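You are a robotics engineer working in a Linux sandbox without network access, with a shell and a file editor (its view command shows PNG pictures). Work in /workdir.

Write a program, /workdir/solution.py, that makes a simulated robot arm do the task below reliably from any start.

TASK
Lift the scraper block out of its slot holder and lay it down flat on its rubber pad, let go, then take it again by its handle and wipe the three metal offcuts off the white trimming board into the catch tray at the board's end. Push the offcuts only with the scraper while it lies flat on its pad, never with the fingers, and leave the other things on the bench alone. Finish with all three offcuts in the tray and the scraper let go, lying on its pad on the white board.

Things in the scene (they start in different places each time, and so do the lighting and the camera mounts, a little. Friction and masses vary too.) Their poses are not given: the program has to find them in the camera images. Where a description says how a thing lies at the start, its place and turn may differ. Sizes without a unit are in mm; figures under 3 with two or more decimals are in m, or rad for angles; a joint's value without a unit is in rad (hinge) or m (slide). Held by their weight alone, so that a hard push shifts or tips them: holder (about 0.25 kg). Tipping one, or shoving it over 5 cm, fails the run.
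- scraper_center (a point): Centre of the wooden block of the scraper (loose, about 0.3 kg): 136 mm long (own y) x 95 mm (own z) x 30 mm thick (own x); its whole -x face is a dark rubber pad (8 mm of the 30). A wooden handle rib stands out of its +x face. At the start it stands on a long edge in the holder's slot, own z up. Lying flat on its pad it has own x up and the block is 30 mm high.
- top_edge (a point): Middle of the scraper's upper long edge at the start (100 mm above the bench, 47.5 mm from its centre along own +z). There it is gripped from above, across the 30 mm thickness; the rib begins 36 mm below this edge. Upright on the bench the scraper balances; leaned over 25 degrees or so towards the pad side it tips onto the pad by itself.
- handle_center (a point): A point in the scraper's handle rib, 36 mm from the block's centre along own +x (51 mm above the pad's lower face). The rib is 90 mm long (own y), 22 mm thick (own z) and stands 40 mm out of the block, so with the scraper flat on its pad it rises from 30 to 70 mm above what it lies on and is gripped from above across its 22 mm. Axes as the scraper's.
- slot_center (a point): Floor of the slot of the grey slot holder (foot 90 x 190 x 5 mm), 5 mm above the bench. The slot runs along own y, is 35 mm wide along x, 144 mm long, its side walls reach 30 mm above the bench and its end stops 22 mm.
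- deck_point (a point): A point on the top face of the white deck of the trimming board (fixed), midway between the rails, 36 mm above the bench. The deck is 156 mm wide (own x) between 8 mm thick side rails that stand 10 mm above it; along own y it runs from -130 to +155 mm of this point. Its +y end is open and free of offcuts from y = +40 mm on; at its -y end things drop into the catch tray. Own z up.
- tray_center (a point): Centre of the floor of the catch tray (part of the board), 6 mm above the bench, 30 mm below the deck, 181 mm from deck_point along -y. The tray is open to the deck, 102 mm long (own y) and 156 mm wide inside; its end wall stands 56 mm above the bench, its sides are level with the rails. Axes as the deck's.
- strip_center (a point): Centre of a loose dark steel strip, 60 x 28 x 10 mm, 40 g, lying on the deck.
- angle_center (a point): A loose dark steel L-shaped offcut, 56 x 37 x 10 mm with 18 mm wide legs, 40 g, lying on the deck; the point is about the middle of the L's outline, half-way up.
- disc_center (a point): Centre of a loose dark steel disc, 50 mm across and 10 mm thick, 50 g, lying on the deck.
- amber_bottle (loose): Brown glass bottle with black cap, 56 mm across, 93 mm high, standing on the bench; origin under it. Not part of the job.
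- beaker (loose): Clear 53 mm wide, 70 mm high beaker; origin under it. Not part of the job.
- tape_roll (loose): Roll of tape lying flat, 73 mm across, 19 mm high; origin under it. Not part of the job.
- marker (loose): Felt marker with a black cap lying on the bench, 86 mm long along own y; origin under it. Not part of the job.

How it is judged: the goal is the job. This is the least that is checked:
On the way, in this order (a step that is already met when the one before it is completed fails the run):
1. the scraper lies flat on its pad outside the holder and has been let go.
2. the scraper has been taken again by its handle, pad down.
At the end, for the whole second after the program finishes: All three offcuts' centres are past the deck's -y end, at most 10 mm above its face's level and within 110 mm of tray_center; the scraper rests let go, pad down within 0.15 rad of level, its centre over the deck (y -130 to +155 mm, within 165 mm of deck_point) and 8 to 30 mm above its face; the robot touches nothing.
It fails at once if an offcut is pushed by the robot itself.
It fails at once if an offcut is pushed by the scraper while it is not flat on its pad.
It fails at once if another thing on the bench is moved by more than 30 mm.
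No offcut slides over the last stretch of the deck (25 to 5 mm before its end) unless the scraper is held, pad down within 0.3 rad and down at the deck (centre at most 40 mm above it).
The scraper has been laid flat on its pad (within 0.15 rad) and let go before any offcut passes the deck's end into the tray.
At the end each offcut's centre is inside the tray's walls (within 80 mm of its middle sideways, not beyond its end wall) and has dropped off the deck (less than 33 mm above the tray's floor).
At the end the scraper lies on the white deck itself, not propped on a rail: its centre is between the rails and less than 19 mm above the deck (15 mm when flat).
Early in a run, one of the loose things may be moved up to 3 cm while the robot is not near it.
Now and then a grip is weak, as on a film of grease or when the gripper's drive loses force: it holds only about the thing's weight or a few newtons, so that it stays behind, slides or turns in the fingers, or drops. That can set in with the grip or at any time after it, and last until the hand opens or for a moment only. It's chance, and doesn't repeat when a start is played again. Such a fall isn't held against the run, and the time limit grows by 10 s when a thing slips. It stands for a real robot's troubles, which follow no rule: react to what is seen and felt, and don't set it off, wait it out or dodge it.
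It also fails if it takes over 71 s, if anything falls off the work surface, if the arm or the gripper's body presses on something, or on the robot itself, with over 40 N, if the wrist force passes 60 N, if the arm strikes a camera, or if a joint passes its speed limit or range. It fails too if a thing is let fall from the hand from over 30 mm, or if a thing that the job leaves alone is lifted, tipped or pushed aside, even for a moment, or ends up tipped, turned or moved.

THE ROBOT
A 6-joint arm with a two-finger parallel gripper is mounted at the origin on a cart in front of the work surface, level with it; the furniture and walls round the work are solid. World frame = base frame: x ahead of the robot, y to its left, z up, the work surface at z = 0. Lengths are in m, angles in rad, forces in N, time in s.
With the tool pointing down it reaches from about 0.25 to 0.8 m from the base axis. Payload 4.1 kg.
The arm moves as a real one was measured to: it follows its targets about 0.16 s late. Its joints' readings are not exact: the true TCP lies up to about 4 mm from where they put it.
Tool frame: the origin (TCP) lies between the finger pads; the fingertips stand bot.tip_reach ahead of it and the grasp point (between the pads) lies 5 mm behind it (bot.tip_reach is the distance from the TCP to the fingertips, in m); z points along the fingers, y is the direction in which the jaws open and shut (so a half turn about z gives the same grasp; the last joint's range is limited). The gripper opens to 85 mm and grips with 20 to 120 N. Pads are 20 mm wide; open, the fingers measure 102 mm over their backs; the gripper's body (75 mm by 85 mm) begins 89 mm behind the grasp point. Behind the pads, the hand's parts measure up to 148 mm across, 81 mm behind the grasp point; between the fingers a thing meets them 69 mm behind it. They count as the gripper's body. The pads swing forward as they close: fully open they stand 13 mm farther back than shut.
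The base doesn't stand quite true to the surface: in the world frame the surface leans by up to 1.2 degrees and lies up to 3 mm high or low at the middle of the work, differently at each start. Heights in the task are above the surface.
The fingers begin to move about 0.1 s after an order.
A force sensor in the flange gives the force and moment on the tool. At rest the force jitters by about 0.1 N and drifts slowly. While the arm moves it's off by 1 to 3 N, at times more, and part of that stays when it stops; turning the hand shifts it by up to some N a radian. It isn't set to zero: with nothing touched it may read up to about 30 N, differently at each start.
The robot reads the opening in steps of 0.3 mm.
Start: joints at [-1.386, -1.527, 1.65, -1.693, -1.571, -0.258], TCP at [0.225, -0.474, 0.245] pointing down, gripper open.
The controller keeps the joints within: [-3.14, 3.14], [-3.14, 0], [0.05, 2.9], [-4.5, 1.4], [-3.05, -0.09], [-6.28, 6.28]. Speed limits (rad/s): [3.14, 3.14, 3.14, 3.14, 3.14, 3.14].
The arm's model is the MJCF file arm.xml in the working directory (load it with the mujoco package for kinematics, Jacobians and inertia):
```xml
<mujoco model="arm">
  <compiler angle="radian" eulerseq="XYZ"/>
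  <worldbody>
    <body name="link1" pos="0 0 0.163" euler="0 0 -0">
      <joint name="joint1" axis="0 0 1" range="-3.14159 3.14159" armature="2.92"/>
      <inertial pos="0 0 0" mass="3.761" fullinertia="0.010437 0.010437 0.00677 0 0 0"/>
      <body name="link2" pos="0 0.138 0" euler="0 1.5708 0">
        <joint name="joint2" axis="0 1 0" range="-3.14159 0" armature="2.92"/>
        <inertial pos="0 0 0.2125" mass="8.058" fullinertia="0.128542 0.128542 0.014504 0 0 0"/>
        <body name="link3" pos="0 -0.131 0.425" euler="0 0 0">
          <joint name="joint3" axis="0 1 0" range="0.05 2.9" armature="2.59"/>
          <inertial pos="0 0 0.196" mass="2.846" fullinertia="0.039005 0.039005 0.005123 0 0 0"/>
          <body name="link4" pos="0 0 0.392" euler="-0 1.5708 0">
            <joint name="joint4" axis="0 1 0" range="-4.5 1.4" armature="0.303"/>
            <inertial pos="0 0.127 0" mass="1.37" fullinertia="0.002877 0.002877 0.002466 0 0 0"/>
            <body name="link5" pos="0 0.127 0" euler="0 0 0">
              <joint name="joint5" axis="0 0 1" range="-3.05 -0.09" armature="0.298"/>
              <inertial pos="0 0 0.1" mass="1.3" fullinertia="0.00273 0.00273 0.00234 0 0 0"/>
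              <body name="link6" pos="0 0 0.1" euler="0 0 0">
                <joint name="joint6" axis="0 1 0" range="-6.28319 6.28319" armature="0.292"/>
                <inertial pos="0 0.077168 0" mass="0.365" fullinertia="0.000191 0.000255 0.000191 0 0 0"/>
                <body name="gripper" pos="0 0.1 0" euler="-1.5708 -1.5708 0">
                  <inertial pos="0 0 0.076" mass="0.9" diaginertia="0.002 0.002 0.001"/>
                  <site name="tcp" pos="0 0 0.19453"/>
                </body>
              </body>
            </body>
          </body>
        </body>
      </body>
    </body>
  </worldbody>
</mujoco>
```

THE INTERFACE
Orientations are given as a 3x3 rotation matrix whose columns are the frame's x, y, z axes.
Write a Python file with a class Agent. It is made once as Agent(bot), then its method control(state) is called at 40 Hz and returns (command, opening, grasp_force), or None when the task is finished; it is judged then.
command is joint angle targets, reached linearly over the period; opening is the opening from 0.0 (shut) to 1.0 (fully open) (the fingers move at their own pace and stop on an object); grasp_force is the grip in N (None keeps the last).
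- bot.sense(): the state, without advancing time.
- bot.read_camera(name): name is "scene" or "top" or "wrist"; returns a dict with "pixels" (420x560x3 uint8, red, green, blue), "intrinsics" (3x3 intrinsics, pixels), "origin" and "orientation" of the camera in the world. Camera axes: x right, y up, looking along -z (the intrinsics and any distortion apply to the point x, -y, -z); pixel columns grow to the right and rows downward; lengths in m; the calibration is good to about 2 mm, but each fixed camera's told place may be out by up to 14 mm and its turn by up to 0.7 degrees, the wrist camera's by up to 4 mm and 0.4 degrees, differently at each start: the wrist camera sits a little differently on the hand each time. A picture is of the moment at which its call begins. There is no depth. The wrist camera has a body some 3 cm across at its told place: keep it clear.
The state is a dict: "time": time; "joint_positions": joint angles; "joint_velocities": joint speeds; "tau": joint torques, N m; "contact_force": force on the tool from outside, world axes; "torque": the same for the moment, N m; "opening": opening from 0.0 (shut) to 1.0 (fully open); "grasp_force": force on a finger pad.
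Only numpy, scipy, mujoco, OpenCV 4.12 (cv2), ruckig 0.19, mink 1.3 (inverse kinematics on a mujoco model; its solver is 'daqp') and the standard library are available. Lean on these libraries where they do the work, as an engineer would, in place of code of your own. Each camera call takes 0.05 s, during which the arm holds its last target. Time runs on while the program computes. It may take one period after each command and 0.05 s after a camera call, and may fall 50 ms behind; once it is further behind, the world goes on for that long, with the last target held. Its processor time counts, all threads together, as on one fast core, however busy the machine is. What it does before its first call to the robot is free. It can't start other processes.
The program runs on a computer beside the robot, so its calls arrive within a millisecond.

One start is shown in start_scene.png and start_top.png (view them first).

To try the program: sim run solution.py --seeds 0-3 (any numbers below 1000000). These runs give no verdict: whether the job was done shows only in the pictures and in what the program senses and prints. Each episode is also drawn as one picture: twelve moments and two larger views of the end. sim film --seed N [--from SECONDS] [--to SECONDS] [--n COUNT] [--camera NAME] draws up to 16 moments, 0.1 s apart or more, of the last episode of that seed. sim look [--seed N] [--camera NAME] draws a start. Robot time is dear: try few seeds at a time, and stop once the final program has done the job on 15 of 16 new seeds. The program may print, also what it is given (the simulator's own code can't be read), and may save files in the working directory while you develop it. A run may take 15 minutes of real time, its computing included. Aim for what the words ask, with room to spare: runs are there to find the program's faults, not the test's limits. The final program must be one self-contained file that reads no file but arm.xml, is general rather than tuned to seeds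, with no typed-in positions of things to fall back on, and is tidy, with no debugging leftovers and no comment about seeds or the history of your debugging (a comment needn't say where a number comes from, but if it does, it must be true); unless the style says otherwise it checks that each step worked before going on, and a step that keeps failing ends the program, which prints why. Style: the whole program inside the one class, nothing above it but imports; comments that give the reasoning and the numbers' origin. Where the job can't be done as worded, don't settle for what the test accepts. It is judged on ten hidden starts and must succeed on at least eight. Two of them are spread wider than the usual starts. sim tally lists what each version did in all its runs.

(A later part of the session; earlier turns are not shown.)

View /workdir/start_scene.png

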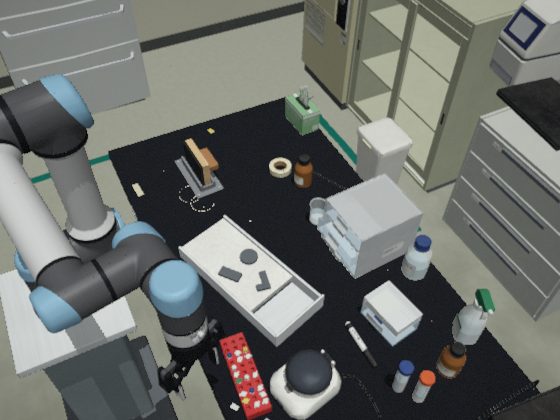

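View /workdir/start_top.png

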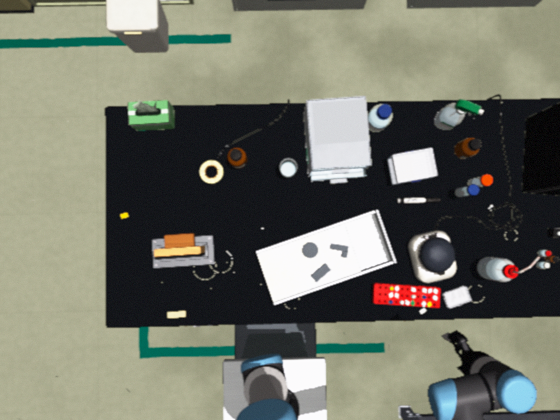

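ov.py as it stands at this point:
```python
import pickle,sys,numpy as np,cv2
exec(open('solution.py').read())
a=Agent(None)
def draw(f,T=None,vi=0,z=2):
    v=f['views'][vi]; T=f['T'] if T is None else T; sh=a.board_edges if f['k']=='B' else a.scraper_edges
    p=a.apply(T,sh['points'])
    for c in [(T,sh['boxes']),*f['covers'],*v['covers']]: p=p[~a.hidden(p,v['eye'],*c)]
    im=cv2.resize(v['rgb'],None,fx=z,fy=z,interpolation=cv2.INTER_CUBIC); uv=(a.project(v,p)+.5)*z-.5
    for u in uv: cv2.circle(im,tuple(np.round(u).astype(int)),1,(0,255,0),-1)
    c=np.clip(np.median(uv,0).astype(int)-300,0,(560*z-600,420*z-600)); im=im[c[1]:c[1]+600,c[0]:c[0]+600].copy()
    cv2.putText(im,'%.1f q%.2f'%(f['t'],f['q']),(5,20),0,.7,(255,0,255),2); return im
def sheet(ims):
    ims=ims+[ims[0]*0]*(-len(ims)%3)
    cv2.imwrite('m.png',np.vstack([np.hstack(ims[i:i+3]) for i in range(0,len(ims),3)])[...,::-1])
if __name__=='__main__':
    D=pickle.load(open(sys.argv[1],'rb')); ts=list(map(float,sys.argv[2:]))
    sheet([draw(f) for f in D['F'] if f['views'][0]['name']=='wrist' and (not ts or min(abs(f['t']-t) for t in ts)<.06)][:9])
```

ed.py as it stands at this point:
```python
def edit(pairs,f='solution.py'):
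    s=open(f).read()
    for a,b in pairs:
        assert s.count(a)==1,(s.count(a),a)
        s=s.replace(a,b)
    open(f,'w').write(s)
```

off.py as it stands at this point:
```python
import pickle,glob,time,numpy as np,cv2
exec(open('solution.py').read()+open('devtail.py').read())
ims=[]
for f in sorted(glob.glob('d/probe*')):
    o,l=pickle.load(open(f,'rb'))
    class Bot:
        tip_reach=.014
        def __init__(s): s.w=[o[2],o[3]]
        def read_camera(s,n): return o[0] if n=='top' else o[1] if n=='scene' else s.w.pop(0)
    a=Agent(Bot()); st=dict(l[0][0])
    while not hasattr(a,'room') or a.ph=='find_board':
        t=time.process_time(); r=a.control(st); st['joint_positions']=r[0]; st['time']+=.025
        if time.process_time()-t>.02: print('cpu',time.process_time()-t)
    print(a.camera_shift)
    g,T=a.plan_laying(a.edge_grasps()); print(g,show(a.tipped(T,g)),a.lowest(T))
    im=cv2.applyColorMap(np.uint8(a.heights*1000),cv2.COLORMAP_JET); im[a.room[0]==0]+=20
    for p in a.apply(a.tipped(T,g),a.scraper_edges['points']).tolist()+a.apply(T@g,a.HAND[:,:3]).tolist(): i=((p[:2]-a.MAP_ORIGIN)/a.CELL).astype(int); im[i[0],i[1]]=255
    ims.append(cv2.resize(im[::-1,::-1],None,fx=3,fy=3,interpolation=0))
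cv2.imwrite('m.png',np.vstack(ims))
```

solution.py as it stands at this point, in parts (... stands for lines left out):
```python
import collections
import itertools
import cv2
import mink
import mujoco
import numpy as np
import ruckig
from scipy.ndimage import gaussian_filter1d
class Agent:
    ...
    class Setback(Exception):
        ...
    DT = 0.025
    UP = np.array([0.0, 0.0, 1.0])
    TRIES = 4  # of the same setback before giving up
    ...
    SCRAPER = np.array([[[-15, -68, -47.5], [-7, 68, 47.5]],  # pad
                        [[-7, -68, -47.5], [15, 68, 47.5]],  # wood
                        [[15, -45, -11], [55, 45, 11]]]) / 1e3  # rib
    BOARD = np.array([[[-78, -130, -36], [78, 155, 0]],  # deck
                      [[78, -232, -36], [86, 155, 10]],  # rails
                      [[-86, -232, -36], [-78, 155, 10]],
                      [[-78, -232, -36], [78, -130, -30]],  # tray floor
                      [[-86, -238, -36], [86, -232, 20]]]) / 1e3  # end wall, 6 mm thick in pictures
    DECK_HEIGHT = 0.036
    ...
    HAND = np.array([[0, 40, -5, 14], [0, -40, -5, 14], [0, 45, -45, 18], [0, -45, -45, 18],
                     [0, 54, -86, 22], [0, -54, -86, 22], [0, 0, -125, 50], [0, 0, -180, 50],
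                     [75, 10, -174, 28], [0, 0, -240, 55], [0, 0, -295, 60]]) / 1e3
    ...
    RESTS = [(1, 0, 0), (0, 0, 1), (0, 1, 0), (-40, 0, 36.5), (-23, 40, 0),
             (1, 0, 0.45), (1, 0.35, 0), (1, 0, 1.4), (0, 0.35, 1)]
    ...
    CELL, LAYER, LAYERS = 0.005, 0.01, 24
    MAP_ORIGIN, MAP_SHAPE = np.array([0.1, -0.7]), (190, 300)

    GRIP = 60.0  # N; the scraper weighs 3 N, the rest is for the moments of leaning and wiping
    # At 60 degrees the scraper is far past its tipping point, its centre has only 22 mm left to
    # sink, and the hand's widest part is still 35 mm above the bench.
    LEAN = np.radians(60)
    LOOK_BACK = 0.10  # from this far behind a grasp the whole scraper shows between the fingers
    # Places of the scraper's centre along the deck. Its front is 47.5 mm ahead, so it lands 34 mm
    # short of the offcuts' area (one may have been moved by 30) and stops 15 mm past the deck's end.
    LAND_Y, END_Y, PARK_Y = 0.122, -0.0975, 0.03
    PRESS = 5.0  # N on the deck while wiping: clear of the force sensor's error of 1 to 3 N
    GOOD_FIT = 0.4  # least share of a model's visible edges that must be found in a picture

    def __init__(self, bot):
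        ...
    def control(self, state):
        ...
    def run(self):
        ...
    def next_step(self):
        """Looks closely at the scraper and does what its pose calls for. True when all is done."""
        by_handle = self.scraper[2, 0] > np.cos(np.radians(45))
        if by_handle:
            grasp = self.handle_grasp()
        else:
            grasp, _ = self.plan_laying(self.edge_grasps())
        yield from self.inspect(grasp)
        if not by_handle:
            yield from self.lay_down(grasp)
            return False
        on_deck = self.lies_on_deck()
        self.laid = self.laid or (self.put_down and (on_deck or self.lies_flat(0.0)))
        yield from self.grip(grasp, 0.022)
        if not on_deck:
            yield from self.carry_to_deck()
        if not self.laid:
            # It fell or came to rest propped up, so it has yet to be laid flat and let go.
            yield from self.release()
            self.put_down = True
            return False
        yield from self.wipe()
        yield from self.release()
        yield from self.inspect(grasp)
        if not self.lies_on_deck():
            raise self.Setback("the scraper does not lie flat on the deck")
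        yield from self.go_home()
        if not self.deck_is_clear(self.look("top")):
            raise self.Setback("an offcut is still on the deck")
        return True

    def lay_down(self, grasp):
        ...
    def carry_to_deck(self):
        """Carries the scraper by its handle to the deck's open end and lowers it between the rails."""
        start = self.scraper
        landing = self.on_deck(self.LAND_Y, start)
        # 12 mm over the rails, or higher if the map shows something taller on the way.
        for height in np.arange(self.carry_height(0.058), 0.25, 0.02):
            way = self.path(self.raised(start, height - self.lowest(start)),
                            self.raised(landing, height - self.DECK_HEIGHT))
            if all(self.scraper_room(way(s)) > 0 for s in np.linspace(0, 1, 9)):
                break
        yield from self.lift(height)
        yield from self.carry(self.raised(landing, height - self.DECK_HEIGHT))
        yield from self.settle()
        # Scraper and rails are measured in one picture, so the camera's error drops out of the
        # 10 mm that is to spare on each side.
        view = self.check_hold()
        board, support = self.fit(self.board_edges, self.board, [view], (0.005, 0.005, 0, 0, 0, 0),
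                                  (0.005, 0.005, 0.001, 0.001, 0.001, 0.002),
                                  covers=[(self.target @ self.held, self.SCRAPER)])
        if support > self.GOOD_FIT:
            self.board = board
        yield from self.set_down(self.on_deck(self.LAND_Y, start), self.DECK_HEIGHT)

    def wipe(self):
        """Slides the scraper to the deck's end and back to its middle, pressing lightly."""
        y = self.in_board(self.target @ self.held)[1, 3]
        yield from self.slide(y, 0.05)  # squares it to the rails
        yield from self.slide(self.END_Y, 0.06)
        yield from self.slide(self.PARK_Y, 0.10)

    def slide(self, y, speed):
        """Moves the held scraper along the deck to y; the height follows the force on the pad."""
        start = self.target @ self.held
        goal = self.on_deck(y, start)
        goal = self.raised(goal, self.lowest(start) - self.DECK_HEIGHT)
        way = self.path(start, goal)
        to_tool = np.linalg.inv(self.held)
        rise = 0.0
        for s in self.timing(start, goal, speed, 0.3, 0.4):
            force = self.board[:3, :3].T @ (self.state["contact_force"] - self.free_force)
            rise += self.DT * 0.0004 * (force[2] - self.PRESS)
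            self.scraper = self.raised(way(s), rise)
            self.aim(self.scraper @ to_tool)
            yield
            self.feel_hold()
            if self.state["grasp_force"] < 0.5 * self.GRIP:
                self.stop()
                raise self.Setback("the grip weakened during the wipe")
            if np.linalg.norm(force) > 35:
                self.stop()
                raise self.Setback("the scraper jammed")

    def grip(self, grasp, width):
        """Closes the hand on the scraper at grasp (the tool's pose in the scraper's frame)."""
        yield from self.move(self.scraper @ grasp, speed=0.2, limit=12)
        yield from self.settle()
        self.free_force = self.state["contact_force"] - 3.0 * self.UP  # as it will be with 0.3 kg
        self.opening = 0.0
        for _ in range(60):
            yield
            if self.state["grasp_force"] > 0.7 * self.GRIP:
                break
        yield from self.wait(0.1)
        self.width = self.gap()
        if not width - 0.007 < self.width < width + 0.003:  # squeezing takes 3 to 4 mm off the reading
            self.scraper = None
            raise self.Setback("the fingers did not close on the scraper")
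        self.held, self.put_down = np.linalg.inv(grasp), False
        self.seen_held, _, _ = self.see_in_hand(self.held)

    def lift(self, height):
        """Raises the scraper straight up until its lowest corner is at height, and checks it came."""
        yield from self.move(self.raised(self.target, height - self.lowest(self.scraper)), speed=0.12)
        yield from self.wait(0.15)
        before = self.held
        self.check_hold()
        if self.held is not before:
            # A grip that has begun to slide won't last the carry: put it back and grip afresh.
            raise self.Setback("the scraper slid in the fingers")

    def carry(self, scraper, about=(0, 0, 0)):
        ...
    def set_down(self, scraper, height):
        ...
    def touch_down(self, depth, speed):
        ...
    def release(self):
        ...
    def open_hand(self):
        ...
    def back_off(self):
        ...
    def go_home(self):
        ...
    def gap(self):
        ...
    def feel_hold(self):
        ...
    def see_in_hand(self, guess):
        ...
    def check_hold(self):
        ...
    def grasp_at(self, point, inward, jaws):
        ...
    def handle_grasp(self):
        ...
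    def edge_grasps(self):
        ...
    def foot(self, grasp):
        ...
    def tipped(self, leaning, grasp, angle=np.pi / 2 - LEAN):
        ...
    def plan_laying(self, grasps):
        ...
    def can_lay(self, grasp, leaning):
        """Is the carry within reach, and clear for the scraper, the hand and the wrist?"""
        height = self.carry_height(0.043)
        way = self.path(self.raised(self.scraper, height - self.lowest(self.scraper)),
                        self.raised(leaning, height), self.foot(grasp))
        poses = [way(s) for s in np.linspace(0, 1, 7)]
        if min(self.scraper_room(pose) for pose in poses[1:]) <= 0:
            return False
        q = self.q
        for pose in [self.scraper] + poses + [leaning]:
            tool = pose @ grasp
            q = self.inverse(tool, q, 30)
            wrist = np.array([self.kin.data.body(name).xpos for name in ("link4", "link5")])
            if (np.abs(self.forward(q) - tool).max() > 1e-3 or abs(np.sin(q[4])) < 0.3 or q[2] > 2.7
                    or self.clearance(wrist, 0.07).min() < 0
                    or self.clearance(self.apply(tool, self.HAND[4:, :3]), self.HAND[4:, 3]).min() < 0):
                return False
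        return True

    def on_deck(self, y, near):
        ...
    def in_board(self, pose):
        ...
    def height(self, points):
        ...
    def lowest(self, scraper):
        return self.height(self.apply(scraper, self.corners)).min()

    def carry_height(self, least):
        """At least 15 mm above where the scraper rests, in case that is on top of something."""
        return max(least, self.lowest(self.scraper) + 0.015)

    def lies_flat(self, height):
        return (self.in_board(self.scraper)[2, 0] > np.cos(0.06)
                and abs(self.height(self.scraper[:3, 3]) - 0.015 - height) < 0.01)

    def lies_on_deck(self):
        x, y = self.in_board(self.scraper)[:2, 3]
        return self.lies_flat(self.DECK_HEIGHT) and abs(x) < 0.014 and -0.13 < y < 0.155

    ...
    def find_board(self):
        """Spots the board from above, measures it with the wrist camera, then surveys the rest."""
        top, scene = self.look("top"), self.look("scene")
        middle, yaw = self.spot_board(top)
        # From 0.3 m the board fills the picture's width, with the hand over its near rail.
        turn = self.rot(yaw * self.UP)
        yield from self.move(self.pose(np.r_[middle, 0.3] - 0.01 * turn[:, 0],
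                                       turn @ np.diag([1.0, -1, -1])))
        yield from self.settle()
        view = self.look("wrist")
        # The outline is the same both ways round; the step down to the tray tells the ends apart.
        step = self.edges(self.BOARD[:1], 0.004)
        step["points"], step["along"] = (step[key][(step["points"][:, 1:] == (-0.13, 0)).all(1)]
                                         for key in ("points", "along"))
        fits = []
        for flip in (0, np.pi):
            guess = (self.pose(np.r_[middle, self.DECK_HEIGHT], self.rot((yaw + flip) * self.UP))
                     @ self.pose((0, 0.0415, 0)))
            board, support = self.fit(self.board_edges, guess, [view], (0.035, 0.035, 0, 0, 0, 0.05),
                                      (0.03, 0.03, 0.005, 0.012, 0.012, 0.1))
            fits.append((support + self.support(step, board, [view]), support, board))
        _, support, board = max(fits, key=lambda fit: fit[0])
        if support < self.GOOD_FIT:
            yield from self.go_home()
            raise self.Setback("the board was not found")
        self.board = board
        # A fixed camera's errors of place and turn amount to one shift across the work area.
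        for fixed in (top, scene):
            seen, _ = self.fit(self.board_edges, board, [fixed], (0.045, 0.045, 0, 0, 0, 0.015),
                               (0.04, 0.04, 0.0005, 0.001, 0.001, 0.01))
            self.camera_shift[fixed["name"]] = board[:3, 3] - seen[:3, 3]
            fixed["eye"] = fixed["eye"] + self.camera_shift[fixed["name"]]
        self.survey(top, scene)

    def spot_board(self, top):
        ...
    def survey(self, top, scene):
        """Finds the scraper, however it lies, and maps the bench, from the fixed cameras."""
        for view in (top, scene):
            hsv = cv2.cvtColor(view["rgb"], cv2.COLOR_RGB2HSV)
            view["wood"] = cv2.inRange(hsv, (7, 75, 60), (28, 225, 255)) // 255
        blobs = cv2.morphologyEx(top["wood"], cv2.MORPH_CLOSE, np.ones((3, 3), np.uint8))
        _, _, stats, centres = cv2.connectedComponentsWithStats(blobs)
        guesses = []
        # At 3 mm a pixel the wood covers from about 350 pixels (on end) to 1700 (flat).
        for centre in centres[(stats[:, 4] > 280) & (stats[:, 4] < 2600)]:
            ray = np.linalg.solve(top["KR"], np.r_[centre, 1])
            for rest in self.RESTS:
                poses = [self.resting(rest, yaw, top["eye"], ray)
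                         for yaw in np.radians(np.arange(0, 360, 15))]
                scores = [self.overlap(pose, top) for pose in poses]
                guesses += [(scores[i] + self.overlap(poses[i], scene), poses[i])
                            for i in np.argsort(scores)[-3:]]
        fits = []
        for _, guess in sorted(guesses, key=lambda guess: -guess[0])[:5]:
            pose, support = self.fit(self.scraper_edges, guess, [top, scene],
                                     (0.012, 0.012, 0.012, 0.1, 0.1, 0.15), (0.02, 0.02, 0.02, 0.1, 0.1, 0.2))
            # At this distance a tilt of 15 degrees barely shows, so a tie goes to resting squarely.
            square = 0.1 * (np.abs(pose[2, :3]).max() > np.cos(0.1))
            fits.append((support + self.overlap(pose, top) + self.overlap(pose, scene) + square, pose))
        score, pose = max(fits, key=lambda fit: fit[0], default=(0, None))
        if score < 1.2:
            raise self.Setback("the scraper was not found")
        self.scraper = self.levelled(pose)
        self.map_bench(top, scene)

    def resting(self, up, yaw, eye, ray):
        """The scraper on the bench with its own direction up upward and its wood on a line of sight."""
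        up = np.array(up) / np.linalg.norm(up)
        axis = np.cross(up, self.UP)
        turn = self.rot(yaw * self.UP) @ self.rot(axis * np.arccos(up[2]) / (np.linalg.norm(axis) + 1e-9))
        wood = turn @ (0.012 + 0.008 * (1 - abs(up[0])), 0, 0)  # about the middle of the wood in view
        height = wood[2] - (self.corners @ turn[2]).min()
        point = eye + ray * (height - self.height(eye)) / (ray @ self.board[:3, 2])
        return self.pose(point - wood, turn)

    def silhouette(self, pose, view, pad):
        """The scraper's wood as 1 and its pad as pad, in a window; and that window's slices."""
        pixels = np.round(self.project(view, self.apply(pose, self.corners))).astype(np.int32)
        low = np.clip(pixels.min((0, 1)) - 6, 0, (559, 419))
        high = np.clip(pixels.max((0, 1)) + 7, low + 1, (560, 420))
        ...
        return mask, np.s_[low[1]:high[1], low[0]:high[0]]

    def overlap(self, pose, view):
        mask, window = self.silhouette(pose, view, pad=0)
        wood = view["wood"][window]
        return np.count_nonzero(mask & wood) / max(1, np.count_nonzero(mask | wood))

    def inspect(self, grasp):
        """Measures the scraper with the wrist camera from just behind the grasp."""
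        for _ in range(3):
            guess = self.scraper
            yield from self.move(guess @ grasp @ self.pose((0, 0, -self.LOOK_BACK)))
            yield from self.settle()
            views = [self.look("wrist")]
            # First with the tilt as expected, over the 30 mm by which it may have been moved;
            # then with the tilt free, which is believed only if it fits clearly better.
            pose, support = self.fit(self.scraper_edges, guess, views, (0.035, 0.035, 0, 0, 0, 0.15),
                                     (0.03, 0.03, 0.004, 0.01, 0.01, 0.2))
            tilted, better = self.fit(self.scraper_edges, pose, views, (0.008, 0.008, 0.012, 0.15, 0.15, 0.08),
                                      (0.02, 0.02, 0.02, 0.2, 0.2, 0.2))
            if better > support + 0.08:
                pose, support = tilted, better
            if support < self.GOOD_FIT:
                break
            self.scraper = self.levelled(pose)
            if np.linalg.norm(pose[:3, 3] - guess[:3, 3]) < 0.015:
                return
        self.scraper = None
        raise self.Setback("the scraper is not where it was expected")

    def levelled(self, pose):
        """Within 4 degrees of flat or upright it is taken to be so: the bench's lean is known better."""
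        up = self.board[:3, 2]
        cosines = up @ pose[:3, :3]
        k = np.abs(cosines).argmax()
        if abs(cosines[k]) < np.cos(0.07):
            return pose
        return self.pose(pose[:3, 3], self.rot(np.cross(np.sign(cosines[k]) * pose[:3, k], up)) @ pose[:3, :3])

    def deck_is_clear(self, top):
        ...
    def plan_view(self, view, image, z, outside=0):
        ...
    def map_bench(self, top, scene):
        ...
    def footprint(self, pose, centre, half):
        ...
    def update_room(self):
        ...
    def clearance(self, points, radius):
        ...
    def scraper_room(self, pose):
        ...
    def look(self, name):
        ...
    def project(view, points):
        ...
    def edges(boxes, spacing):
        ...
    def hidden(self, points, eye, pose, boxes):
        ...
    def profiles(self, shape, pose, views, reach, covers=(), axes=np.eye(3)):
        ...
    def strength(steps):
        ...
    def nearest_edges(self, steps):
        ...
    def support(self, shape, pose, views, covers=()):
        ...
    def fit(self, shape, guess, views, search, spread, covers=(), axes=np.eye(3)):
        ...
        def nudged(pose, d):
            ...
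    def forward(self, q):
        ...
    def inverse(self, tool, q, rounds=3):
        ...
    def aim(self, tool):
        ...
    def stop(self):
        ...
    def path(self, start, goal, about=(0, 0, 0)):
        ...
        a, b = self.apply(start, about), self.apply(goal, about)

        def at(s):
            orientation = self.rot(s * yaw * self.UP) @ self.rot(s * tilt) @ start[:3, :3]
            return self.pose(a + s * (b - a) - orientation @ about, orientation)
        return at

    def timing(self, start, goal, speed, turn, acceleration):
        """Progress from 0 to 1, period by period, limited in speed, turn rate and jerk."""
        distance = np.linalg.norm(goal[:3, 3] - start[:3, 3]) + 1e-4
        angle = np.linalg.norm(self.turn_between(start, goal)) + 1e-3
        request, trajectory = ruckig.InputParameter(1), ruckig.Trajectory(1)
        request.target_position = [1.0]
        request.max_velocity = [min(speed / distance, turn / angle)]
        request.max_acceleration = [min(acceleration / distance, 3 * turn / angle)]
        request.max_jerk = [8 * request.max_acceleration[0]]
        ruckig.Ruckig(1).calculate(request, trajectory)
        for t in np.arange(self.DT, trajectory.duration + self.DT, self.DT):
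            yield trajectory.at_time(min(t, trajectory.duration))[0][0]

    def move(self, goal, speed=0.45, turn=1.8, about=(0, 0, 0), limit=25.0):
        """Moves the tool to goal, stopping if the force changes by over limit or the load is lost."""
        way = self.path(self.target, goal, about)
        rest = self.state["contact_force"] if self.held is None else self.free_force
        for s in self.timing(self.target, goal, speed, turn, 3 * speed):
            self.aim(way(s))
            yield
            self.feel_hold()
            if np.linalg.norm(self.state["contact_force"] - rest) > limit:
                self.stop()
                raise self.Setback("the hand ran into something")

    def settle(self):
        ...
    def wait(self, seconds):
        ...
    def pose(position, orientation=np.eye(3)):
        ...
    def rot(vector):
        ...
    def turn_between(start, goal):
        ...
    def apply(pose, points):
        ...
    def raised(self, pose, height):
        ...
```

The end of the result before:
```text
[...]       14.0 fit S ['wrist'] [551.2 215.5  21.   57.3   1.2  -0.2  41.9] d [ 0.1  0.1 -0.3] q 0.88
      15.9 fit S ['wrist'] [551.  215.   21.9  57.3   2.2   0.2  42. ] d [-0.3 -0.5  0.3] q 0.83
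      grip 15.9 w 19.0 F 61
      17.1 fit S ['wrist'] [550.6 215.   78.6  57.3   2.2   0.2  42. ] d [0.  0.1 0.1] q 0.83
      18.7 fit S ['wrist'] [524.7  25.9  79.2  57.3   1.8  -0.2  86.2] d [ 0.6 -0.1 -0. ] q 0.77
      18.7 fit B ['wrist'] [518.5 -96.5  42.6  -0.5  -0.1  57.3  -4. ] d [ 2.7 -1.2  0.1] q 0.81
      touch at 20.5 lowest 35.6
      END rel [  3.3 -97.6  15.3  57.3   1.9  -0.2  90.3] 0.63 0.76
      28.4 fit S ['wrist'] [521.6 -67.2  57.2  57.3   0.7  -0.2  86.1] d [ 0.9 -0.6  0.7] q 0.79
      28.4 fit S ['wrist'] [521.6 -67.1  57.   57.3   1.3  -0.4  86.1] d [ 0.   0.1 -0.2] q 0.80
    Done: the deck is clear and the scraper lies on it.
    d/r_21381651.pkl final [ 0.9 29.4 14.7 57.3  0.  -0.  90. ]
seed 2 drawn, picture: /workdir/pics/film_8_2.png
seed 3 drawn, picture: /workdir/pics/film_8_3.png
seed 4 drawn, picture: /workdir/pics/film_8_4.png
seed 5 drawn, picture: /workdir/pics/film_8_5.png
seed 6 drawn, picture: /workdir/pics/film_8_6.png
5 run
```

```bash
cd /workdir; cat > t.py <<'E'
from ov import *
from scipy.spatial.transform import Rotation
np.set_printoptions(suppress=True,linewidth=150)
def show(T): return np.r_[T[:3,3]*1e3,T[2,:3]*57.3,np.degrees(np.arctan2(-T[0,1],T[1,1]))].round(1)
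ims=[]
for n in ['21379657','21379278','21379708','21381651']:
    D=pickle.load(open(f'd/r_{n}.pkl','rb')); print(n)
    for f in D['F'][2:9]: print(f['k'],show(f['T']),show(f['guess']),round(f['q'],2))
    if len(ims)<6: ims+=[draw(D['F'][3],z=3),draw(D['F'][4],vi=1,z=4),cv2.resize(cv2.applyColorMap(np.uint8(D['heights']*1000),cv2.COLORMAP_JET)[::-1,::-1,::-1],(600,600))]
    v=np.array([l[0]['joint_velocities'] for l in D['L']]); i=np.abs(v).max(1).argmax(); print(D['L'][i][0]['time'],D['L'][i][3],v[i].round(2),D['L'][i][1].round(2))
sheet(ims)
E
python t.py
```

View /workdir/m.png

View /workdir/pics/film_8_6.png

```text
21379657
B [533.3 -97.6  32.2   0.2   0.5  57.3  -8.2] [540.9 -99.6  32.2   0.2   0.5  57.3  -7.7] 0.49
B [ 533.3 -103.9   32.2    0.2    0.5   57.3   -8.1] [540.9 -99.6  32.2   0.2   0.5  57.3  -7.7] 0.66
S [581.4 275.5  14.8   0.1   0.9  57.3 -10.2] [581.3 273.1  47.3   0.    0.   57.3 -15. ] 0.61
S [579.3 273.3  44.5  -1.5  21.9  52.9 -12.6] [580.4 268.7  67.    0.   18.9  54.1 -15. ] 0.54
S [579.1 290.6  45.3   3.9  57.1  -2.  109.7] [580.3 268.5  67.7   0.   57.3   0.  -15. ] 0.5
S [581.4 275.4  14.9   0.1   1.1  57.3 -10.1] [580.6 267.9  47.3   0.    0.   57.3  -0. ] 0.62
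S [574.2 269.5  45.5   0.8  14.6  55.4  -9.6] [579.7 263.5  67.    0.   18.9  54.1  -0. ] 0.49
13.275 inspect [-0.94 -0.6  -0.66  1.65  1.76 -0.58] [ 0.6  -1.4   1.9  -2.24 -1.81 -0.6 ]
21379278
B [ 512.2 -125.4   32.4    0.9    0.3   57.3    4.4] [ 509.9 -109.3   32.3    0.9    0.3   57.3    4.2] 0.45
B [ 507.1 -115.3   32.2    0.9    0.3   57.3    3.7] [ 509.9 -109.3   32.3    0.9    0.3   57.3    4.2] 0.69
S [575.7 255.8  34.    2.   -2.1  57.2 -36.1] [569.5 253.3  47.3   0.    0.   57.3 -30. ] 0.67
S [575.5 254.6  36.    2.3  -1.2  57.2 -36.3] [572.7 257.4  47.3   0.    0.   57.3 -45. ] 0.66
S [576.6 257.3  33.7   1.8   8.9  56.6 -38. ] [568.6 249.6  67.1   0.   18.9  54.1 -30. ] 0.65
S [576.7 258.3  37.1   0.5  20.5  53.5 -39.2] [571.7 253.7  67.1   0.   18.9  54.1 -45. ] 0.6
S [587.5 247.6   7.5  38.6   2.6  42.2 145.1] [595.3 232.8  47.2  33.3   0.   46.6 135. ] 0.41
13.0 inspect [-0.99 -0.59 -0.33  0.76  1.81 -0.96] [ 0.51 -1.38  1.82 -2.1  -1.77 -0.35]
21379708
B [526.4 -53.6  37.   -0.3  -0.4  57.3 -16.3] [540.2 -58.4  37.   -0.3  -0.4  57.3 -15.7] 0.46
B [526.1 -55.6  37.   -0.3  -0.3  57.3 -16.4] [540.2 -58.4  37.   -0.3  -0.4  57.3 -15.7] 0.73
S [578.6 254.2  48.4  -0.3  -2.3  57.3  18.8] [581.8 255.3  46.6   0.    0.   57.3  15. ] 0.6
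S [577.9 256.2  48.8  -0.5   4.8  57.1  20.1] [581.4 251.3  66.4   0.   18.9  54.1  15. ] 0.59
S [578.3 254.9  48.4  -0.3  -1.8  57.3  18.9] [583.8 250.4  46.6   0.    0.   57.3  30. ] 0.6
S [579.5 256.9  32.   33.3  -7.3  46.1   1.5] [588.4 258.7  46.5  33.3   0.   46.6  -0. ] 0.37
S [581.9 251.7  35.4  21.1   2.2  53.2  21.4] [588.9 255.4  46.5  33.3   0.   46.6  15. ] 0.41
8.4917 carry [-0.67  0.37 -0.18  1.64  0.67 -2.45] [-0.46 -1.54  2.29 -1.88 -0.7  -0.55]
21381651
B [ 515.2 -103.8   42.5   -0.5   -0.1   57.3   -4.2] [515.8 -95.3  42.5  -0.5  -0.1  57.3  -3.9] 0.51
B [520.4 -86.1  42.5  -0.5  -0.1  57.3  -4.5] [515.8 -95.3  42.5  -0.5  -0.1  57.3  -3.9] 0.69
S [425.5 393.2  62.3   0.    0.3  57.3  23.9] [426.3 397.   54.3   0.    0.   57.3  30. ] 0.68
S [425.5 393.2  62.3   0.    0.3  57.3  23.8] [424.3 401.8  54.3   0.    0.   57.3  15. ] 0.68
S [425.2 393.6  62.5   0.    2.1  57.3  24.2] [425.7 395.8  74.1   0.   18.9  54.1  15. ] 0.67
S [425.2 393.6  62.6   0.    2.1  57.3  24.2] [427.7 391.   74.1   0.   18.9  54.1  30. ] 0.67
S [429.5 393.2  48.1  36.1  -3.1  44.4   8.4] [432.1 401.1  54.1  33.3   0.   46.6  15. ] 0.37
13.3083 inspect [ 0.77  0.58 -1.88  2.51 -1.25  0.47] [ 0.13 -1.35  1.69 -1.94 -1.54  0.98]
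```

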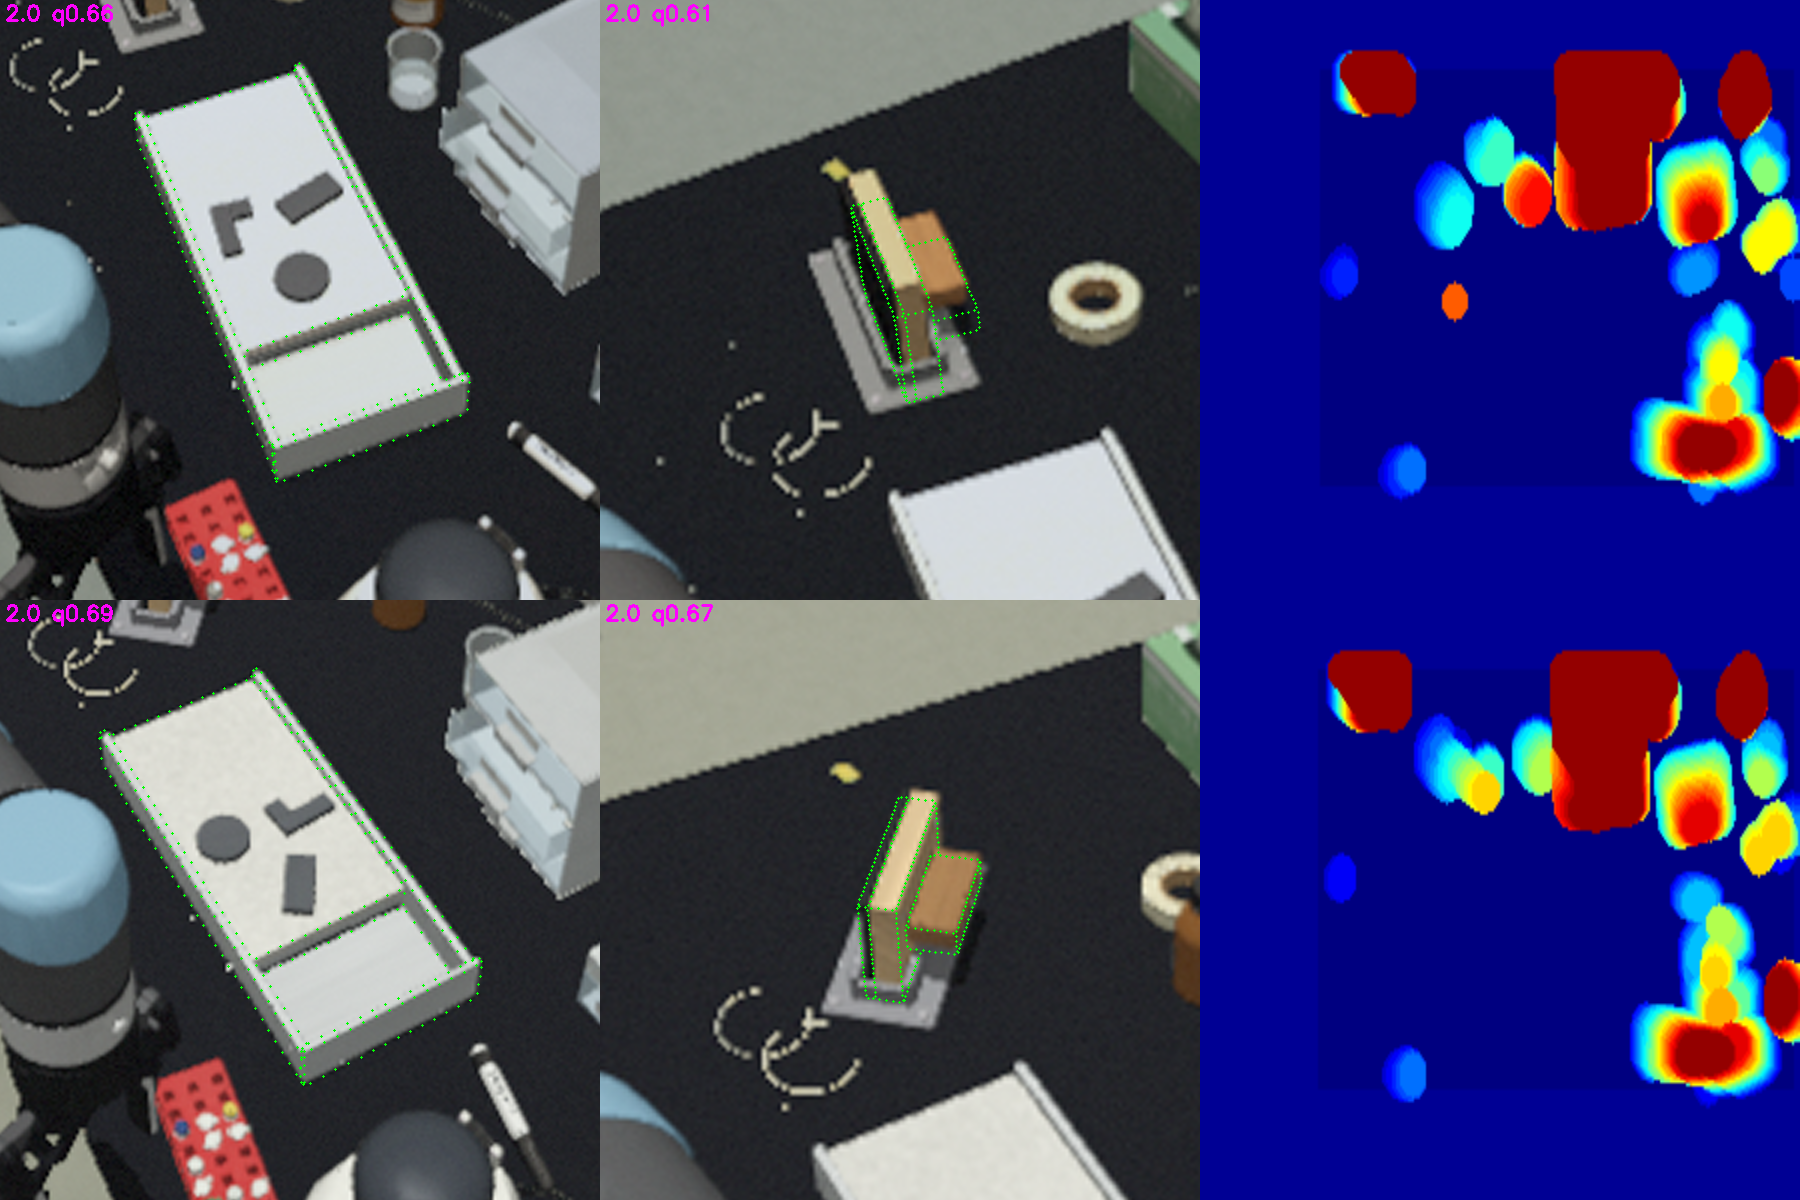

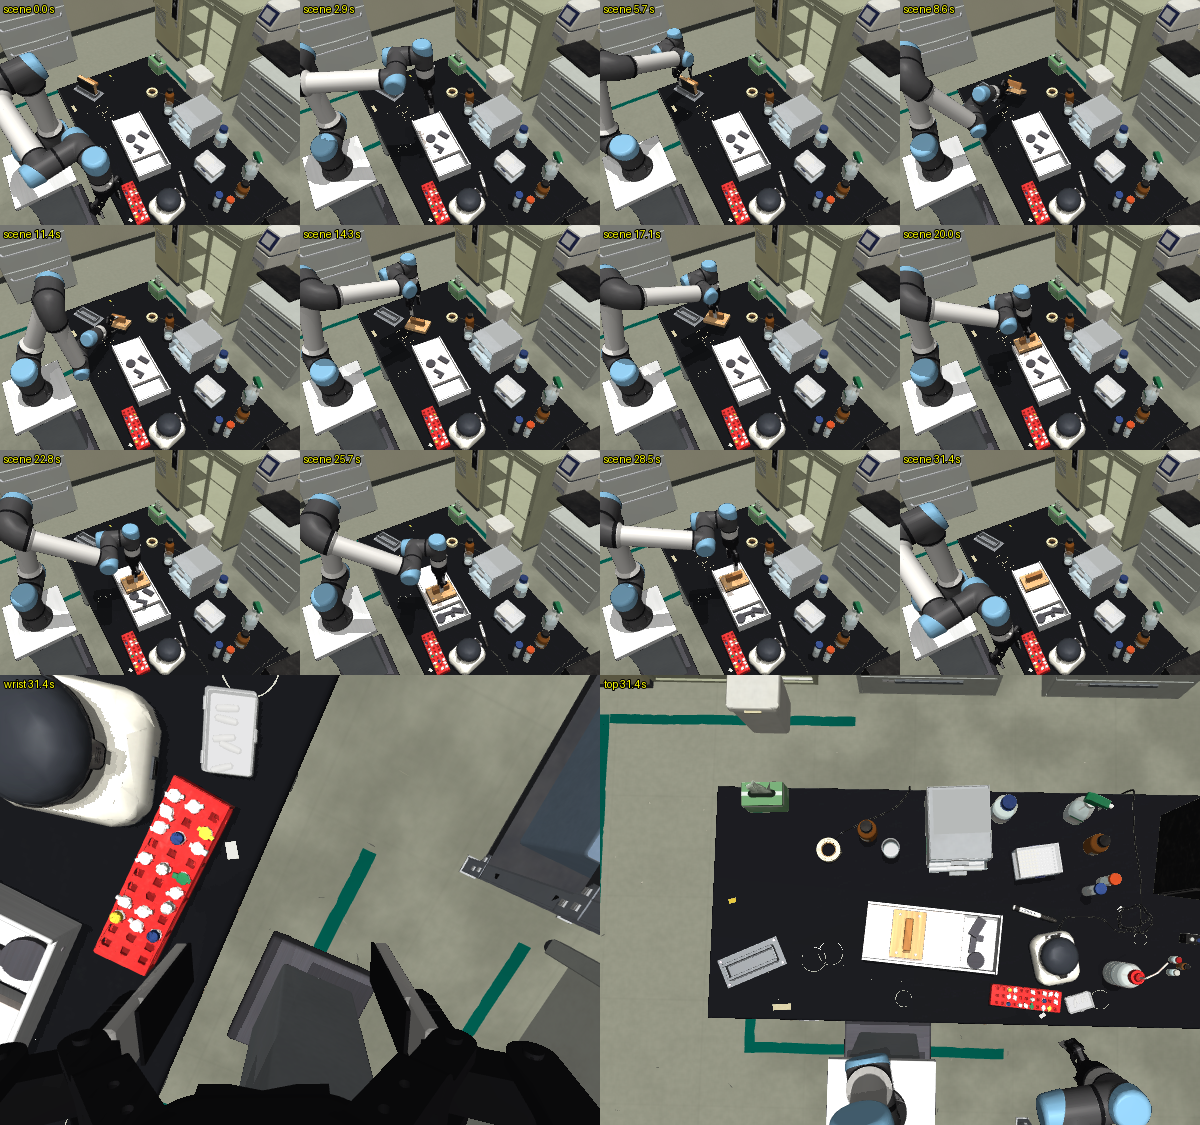

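```bash
cd /workdir; python - <<'E'
from ed import edit
edit([
('''(0.012, 0.012, 0.012, 0.1, 0.1, 0.15), (0.02, 0.02, 0.02, 0.1, 0.1, 0.2))''','''(0.012, 0.012, 0, 0.05, 0.05, 0.15), (0.02, 0.02, 0.001, 0.05, 0.05, 0.2))'''),
('''        """The scraper on the bench with its own direction up upward and its wood on a line of sight."""''','''        """The scraper at rest with its own direction up upward and its wood on a line of sight."""'''),
('''        height = wood[2] - (self.corners @ turn[2]).min()
        point = eye + ray * (height - self.height(eye)) / (ray @ self.board[:3, 2])
        return self.pose(point - wood, turn)
''','''        height = wood[2] - (self.corners @ turn[2]).min()
        # On the deck if it is over the deck; else midway between the bench and the slot's floor.
        for floor in (self.DECK_HEIGHT, 0.0025):
            point = eye + ray * (floor + height - self.height(eye)) / (ray @ self.board[:3, 2])
            x, y, _ = (point - self.board[:3, 3]) @ self.board[:3, :3]
            if abs(x) < 0.086 and -0.24 < y < 0.155:
                break
        return self.pose(point - wood, turn)
'''),
('''            # A grip that has begun to slide won't last the carry: put it back and grip afresh.
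''','''            # A grip that has begun to slide won't last the carry: put it back and grip afresh.
            above = self.lowest(self.target @ self.held) - self.lowest(self.scraper)
            yield from self.move(self.raised(self.target, min(0, 0.008 - above)), speed=0.08)
'''),
('''        yield from self.settle()
        # Scraper and rails are measured in one picture, so the camera's error drops out of the
        # 10 mm that is to spare on each side.
        view = self.check_hold()
''','''        yield from self.settle()
        self.check_rails()
        yield from self.set_down(self.on_deck(self.LAND_Y, start), self.DECK_HEIGHT)

    def check_rails(self):
        """Measures scraper and rails in one picture, so that the camera's error drops out of the
        10 mm that is to spare on each side."""
        view = self.check_hold()
'''),
('''            self.board = board
        yield from self.set_down(self.on_deck(self.LAND_Y, start), self.DECK_HEIGHT)
''','''            self.board = board
'''),
('''        y = self.in_board(self.target @ self.held)[1, 3]
        yield from self.slide(y, 0.05)  # squares it to the rails
        yield from self.slide(self.END_Y, 0.06)
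''','''        y = self.in_board(self.target @ self.held)[1, 3]
        # The first leg only squares it to the rails. The stop halfway keeps an error in the
        # board's turn (under 1 degree) from adding up to more than 2 mm sideways.
        for stop in (y, (y + self.END_Y) / 2, self.END_Y):
            self.check_rails()
            self.scraper = self.target @ self.held
            if not self.lies_on_deck():
                raise self.Setback("the scraper does not sit flat between the rails")
            yield from self.slide(stop, 0.06)
'''),
('''< np.cos(0.07)''','''< np.cos(0.07)'''),
('''    def lies_flat(self, height):
''','''    def lies_flat(self, height, within):
'''),
('- 0.015 - height) < 0.01)','- 0.015 - height) < within)'),
('self.lies_flat(0.0)','self.lies_flat(0.0, 0.012)'),
('''        return self.lies_flat(self.DECK_HEIGHT) and''','''        return self.lies_flat(self.DECK_HEIGHT, 0.007) and'''),
('''    def timing(self, start, goal, speed, turn, acceleration):
        """Progress from 0 to 1, period by period, limited in speed, turn rate and jerk."""
        distance = np.linalg.norm(goal[:3, 3] - start[:3, 3]) + 1e-4
        angle = np.linalg.norm(self.turn_between(start, goal)) + 1e-3
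''','''    def timing(self, way, speed, turn, acceleration):
        """Progress from 0 to 1 along the tool's way, period by period, limited in speed, turn rate
        and jerk, and so that no joint needs over 2.2 rad/s."""
        start, goal = way(0), way(1)
        distance = np.linalg.norm(goal[:3, 3] - start[:3, 3]) + 1e-4
        angle = np.linalg.norm(self.turn_between(start, goal)) + 1e-3
        joints = [self.q]
        for s in np.linspace(0, 1, 9)[1:]:
            joints.append(self.inverse(way(s), joints[-1]))
        swing = 8 * np.abs(np.diff(joints, axis=0)).max() + 1e-3
'''),
('min(speed / distance, turn / angle)]','min(speed / distance, turn / angle, 2.2 / swing)]'),
('self.timing(self.target, goal, speed, turn, 3 * speed)','self.timing(way, speed, turn, 3 * speed)'),
('self.timing(start, goal, speed, 0.3, 0.4)','self.timing(lambda s: way(s) @ to_tool, speed, 0.3, 0.4)'),
('''        for pose in [self.scraper] + poses + [leaning]:
            tool = pose @ grasp
''','''        for tool in [self.look_pose(grasp)] + [pose @ grasp for pose in [self.scraper, *poses, leaning]]:
'''),
('''                    or self.clearance(wrist, 0.07).min() < 0
''','''                    or self.clearance(wrist, 0.07).min() < 0 or self.height(wrist).min() < 0.09
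'''),
('''            yield from self.move(guess @ grasp @ self.pose((0, 0, -self.LOOK_BACK)))''','''            yield from self.move(self.look_pose(grasp))'''),
('''    def inspect(self, grasp):''','''    def look_pose(self, grasp):
        """From 0.1 m behind a grasp the whole scraper shows between the open fingers."""
        return self.scraper @ grasp @ self.pose((0, 0, -0.1))

    def inspect(self, grasp):'''),
('''    LOOK_BACK = 0.10  # from this far behind a grasp the whole scraper shows between the fingers
''',''),
])
E
cat > t2.py <<'E'
# replay survey + planning on logged pictures; test wrong-pose support; back-lean feasibility
import pickle,glob,time,numpy as np,cv2
exec(open('solution.py').read()+open('devtail.py').read()); VERB=False
class Bot: tip_reach=.014
def V(v): v=dict(v); v['image']=np.float32(v['rgb']); return v
for n in sorted(glob.glob('d/r_*')):
    D=pickle.load(open(n,'rb')); a=Agent(Bot()); a.state=D['L'][0][0]; a.board=D['F'][2]['guess']; a.q=D['L'][75][1]; a.target=D['L'][75][2]
    top,scene=[V(v) for v in D['F'][4]['views']]; a.survey(top,scene)
    ws=[f for f in D['F'] if f['k']=='S' and f['views'][0]['name']=='wrist']
    g,T=a.plan_laying(a.edge_grasps()); print(n,show(a.scraper),show(ws[1]['T']),'plan',show(T)[[0,1,6]])
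    a.holder=a.scraper; S=a.scraper; res=''
    for yaw in range(0,360,30):
        a.scraper=a.resting(a.RESTS[3],np.radians(yaw)+np.arctan2(S[1,0],S[0,0]),np.r_[S[:2,3]+0.1*(a.rot([0,0,np.radians(yaw)])@S[:3,0])[:2],1],np.array([0,0,-1.]))
        try: a.plan_laying(a.edge_grasps()); res+='Y'
        except a.Setback: res+='.'
    print('   back-lean',res)
    flat=[f for f in ws if f['T'][2,0]>.99 and f['search'][0]>.03][0]; out=[]
    for f,rest in ((ws[0],0),(ws[0],3),(flat,1),(flat,3),(flat,2)):
      b=0
      for yaw in (0,np.pi):
        T=f['T']; G=a.resting(a.RESTS[rest],np.arctan2(-T[0,1],T[1,1])+yaw,np.r_[T[:2,3],1],np.array([0,0,-1.])); vs=[V(f['views'][0])]
        P,q=a.fit(a.scraper_edges,G,vs,(0.035, 0.035, 0, 0, 0, 0.15),(0.03, 0.03, 0.004, 0.01, 0.01, 0.2)); P,q2=a.fit(a.scraper_edges,P,vs,(0.008, 0.008, 0.012, 0.15, 0.15, 0.08),(0.02, 0.02, 0.02, 0.2, 0.2, 0.2)); b=max(b,q,q2)
      out.append(round(b,2))
    print('   wrong class support',out)
E
OPENBLAS_NUM_THREADS=1 python t2.py
```

```text
d/r_21361575.pkl [605.1 215.5  51.1  -0.1  -0.3  57.3 -19.1] [601.1 211.4  54.9   0.1  -2.7  57.2 -17.7] plan [ 424.   187.6 -115.9]
   back-lean ....YYY.YY..
   wrong class support [0.56, 0.54, 0.49, 0.67, 0.53]
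d/r_21379278.pkl [572.6 250.6  49.1   0.5   0.8  57.3 -35.5] [574.6 249.7  51.9   0.2   1.6  57.3 -36.5] plan [470.2 325.8 -40.8]
   back-lean .....YYY.YY.
   wrong class support [0.49, 0.61, 0.43, 0.57, 0.46]
d/r_21379657.pkl [578.2 270.1  49.9   0.2   0.6  57.3 -11.3] [571.  273.1  54.2  -1.3   0.8  57.3  -8.8] plan [472.7 359.4 -22.7]
   back-lean ....YYY.YY..
   wrong class support [0.58, 0.62, 0.37, 0.56, 0.51]
d/r_21379708.pkl [578.  255.4  48.9  -0.4  -0.1  57.3  19.2] [575.4 253.1  48.5  -0.5   1.   57.3  21.4] plan [433.9 213.4  74.3]
   back-lean ...YYY.YY...
   wrong class support [0.36, 0.56, 0.35, 0.57, 0.43]
d/r_21379845.pkl [589.5 246.8  49.7  -0.    0.3  57.3 -22.8] [589.5 236.8  52.5  -0.1   0.8  57.3 -22.4] plan [471.9 327.8 -30.6]
   back-lean ....YYYYYY..
   wrong class support [0.58, 0.63, 0.43, 0.55, 0.42]
d/r_21381651.pkl [425.8 394.7  58.1  -0.5   0.2  57.3  23.8] [427.7 393.7  60.1  -0.7   0.8  57.3  25. ] plan [560.7 224.1  41.1]
   back-lean ...YYY..YYY.
   wrong class support [0.56, 0.57, 0.38, 0.53, 0.28]
```

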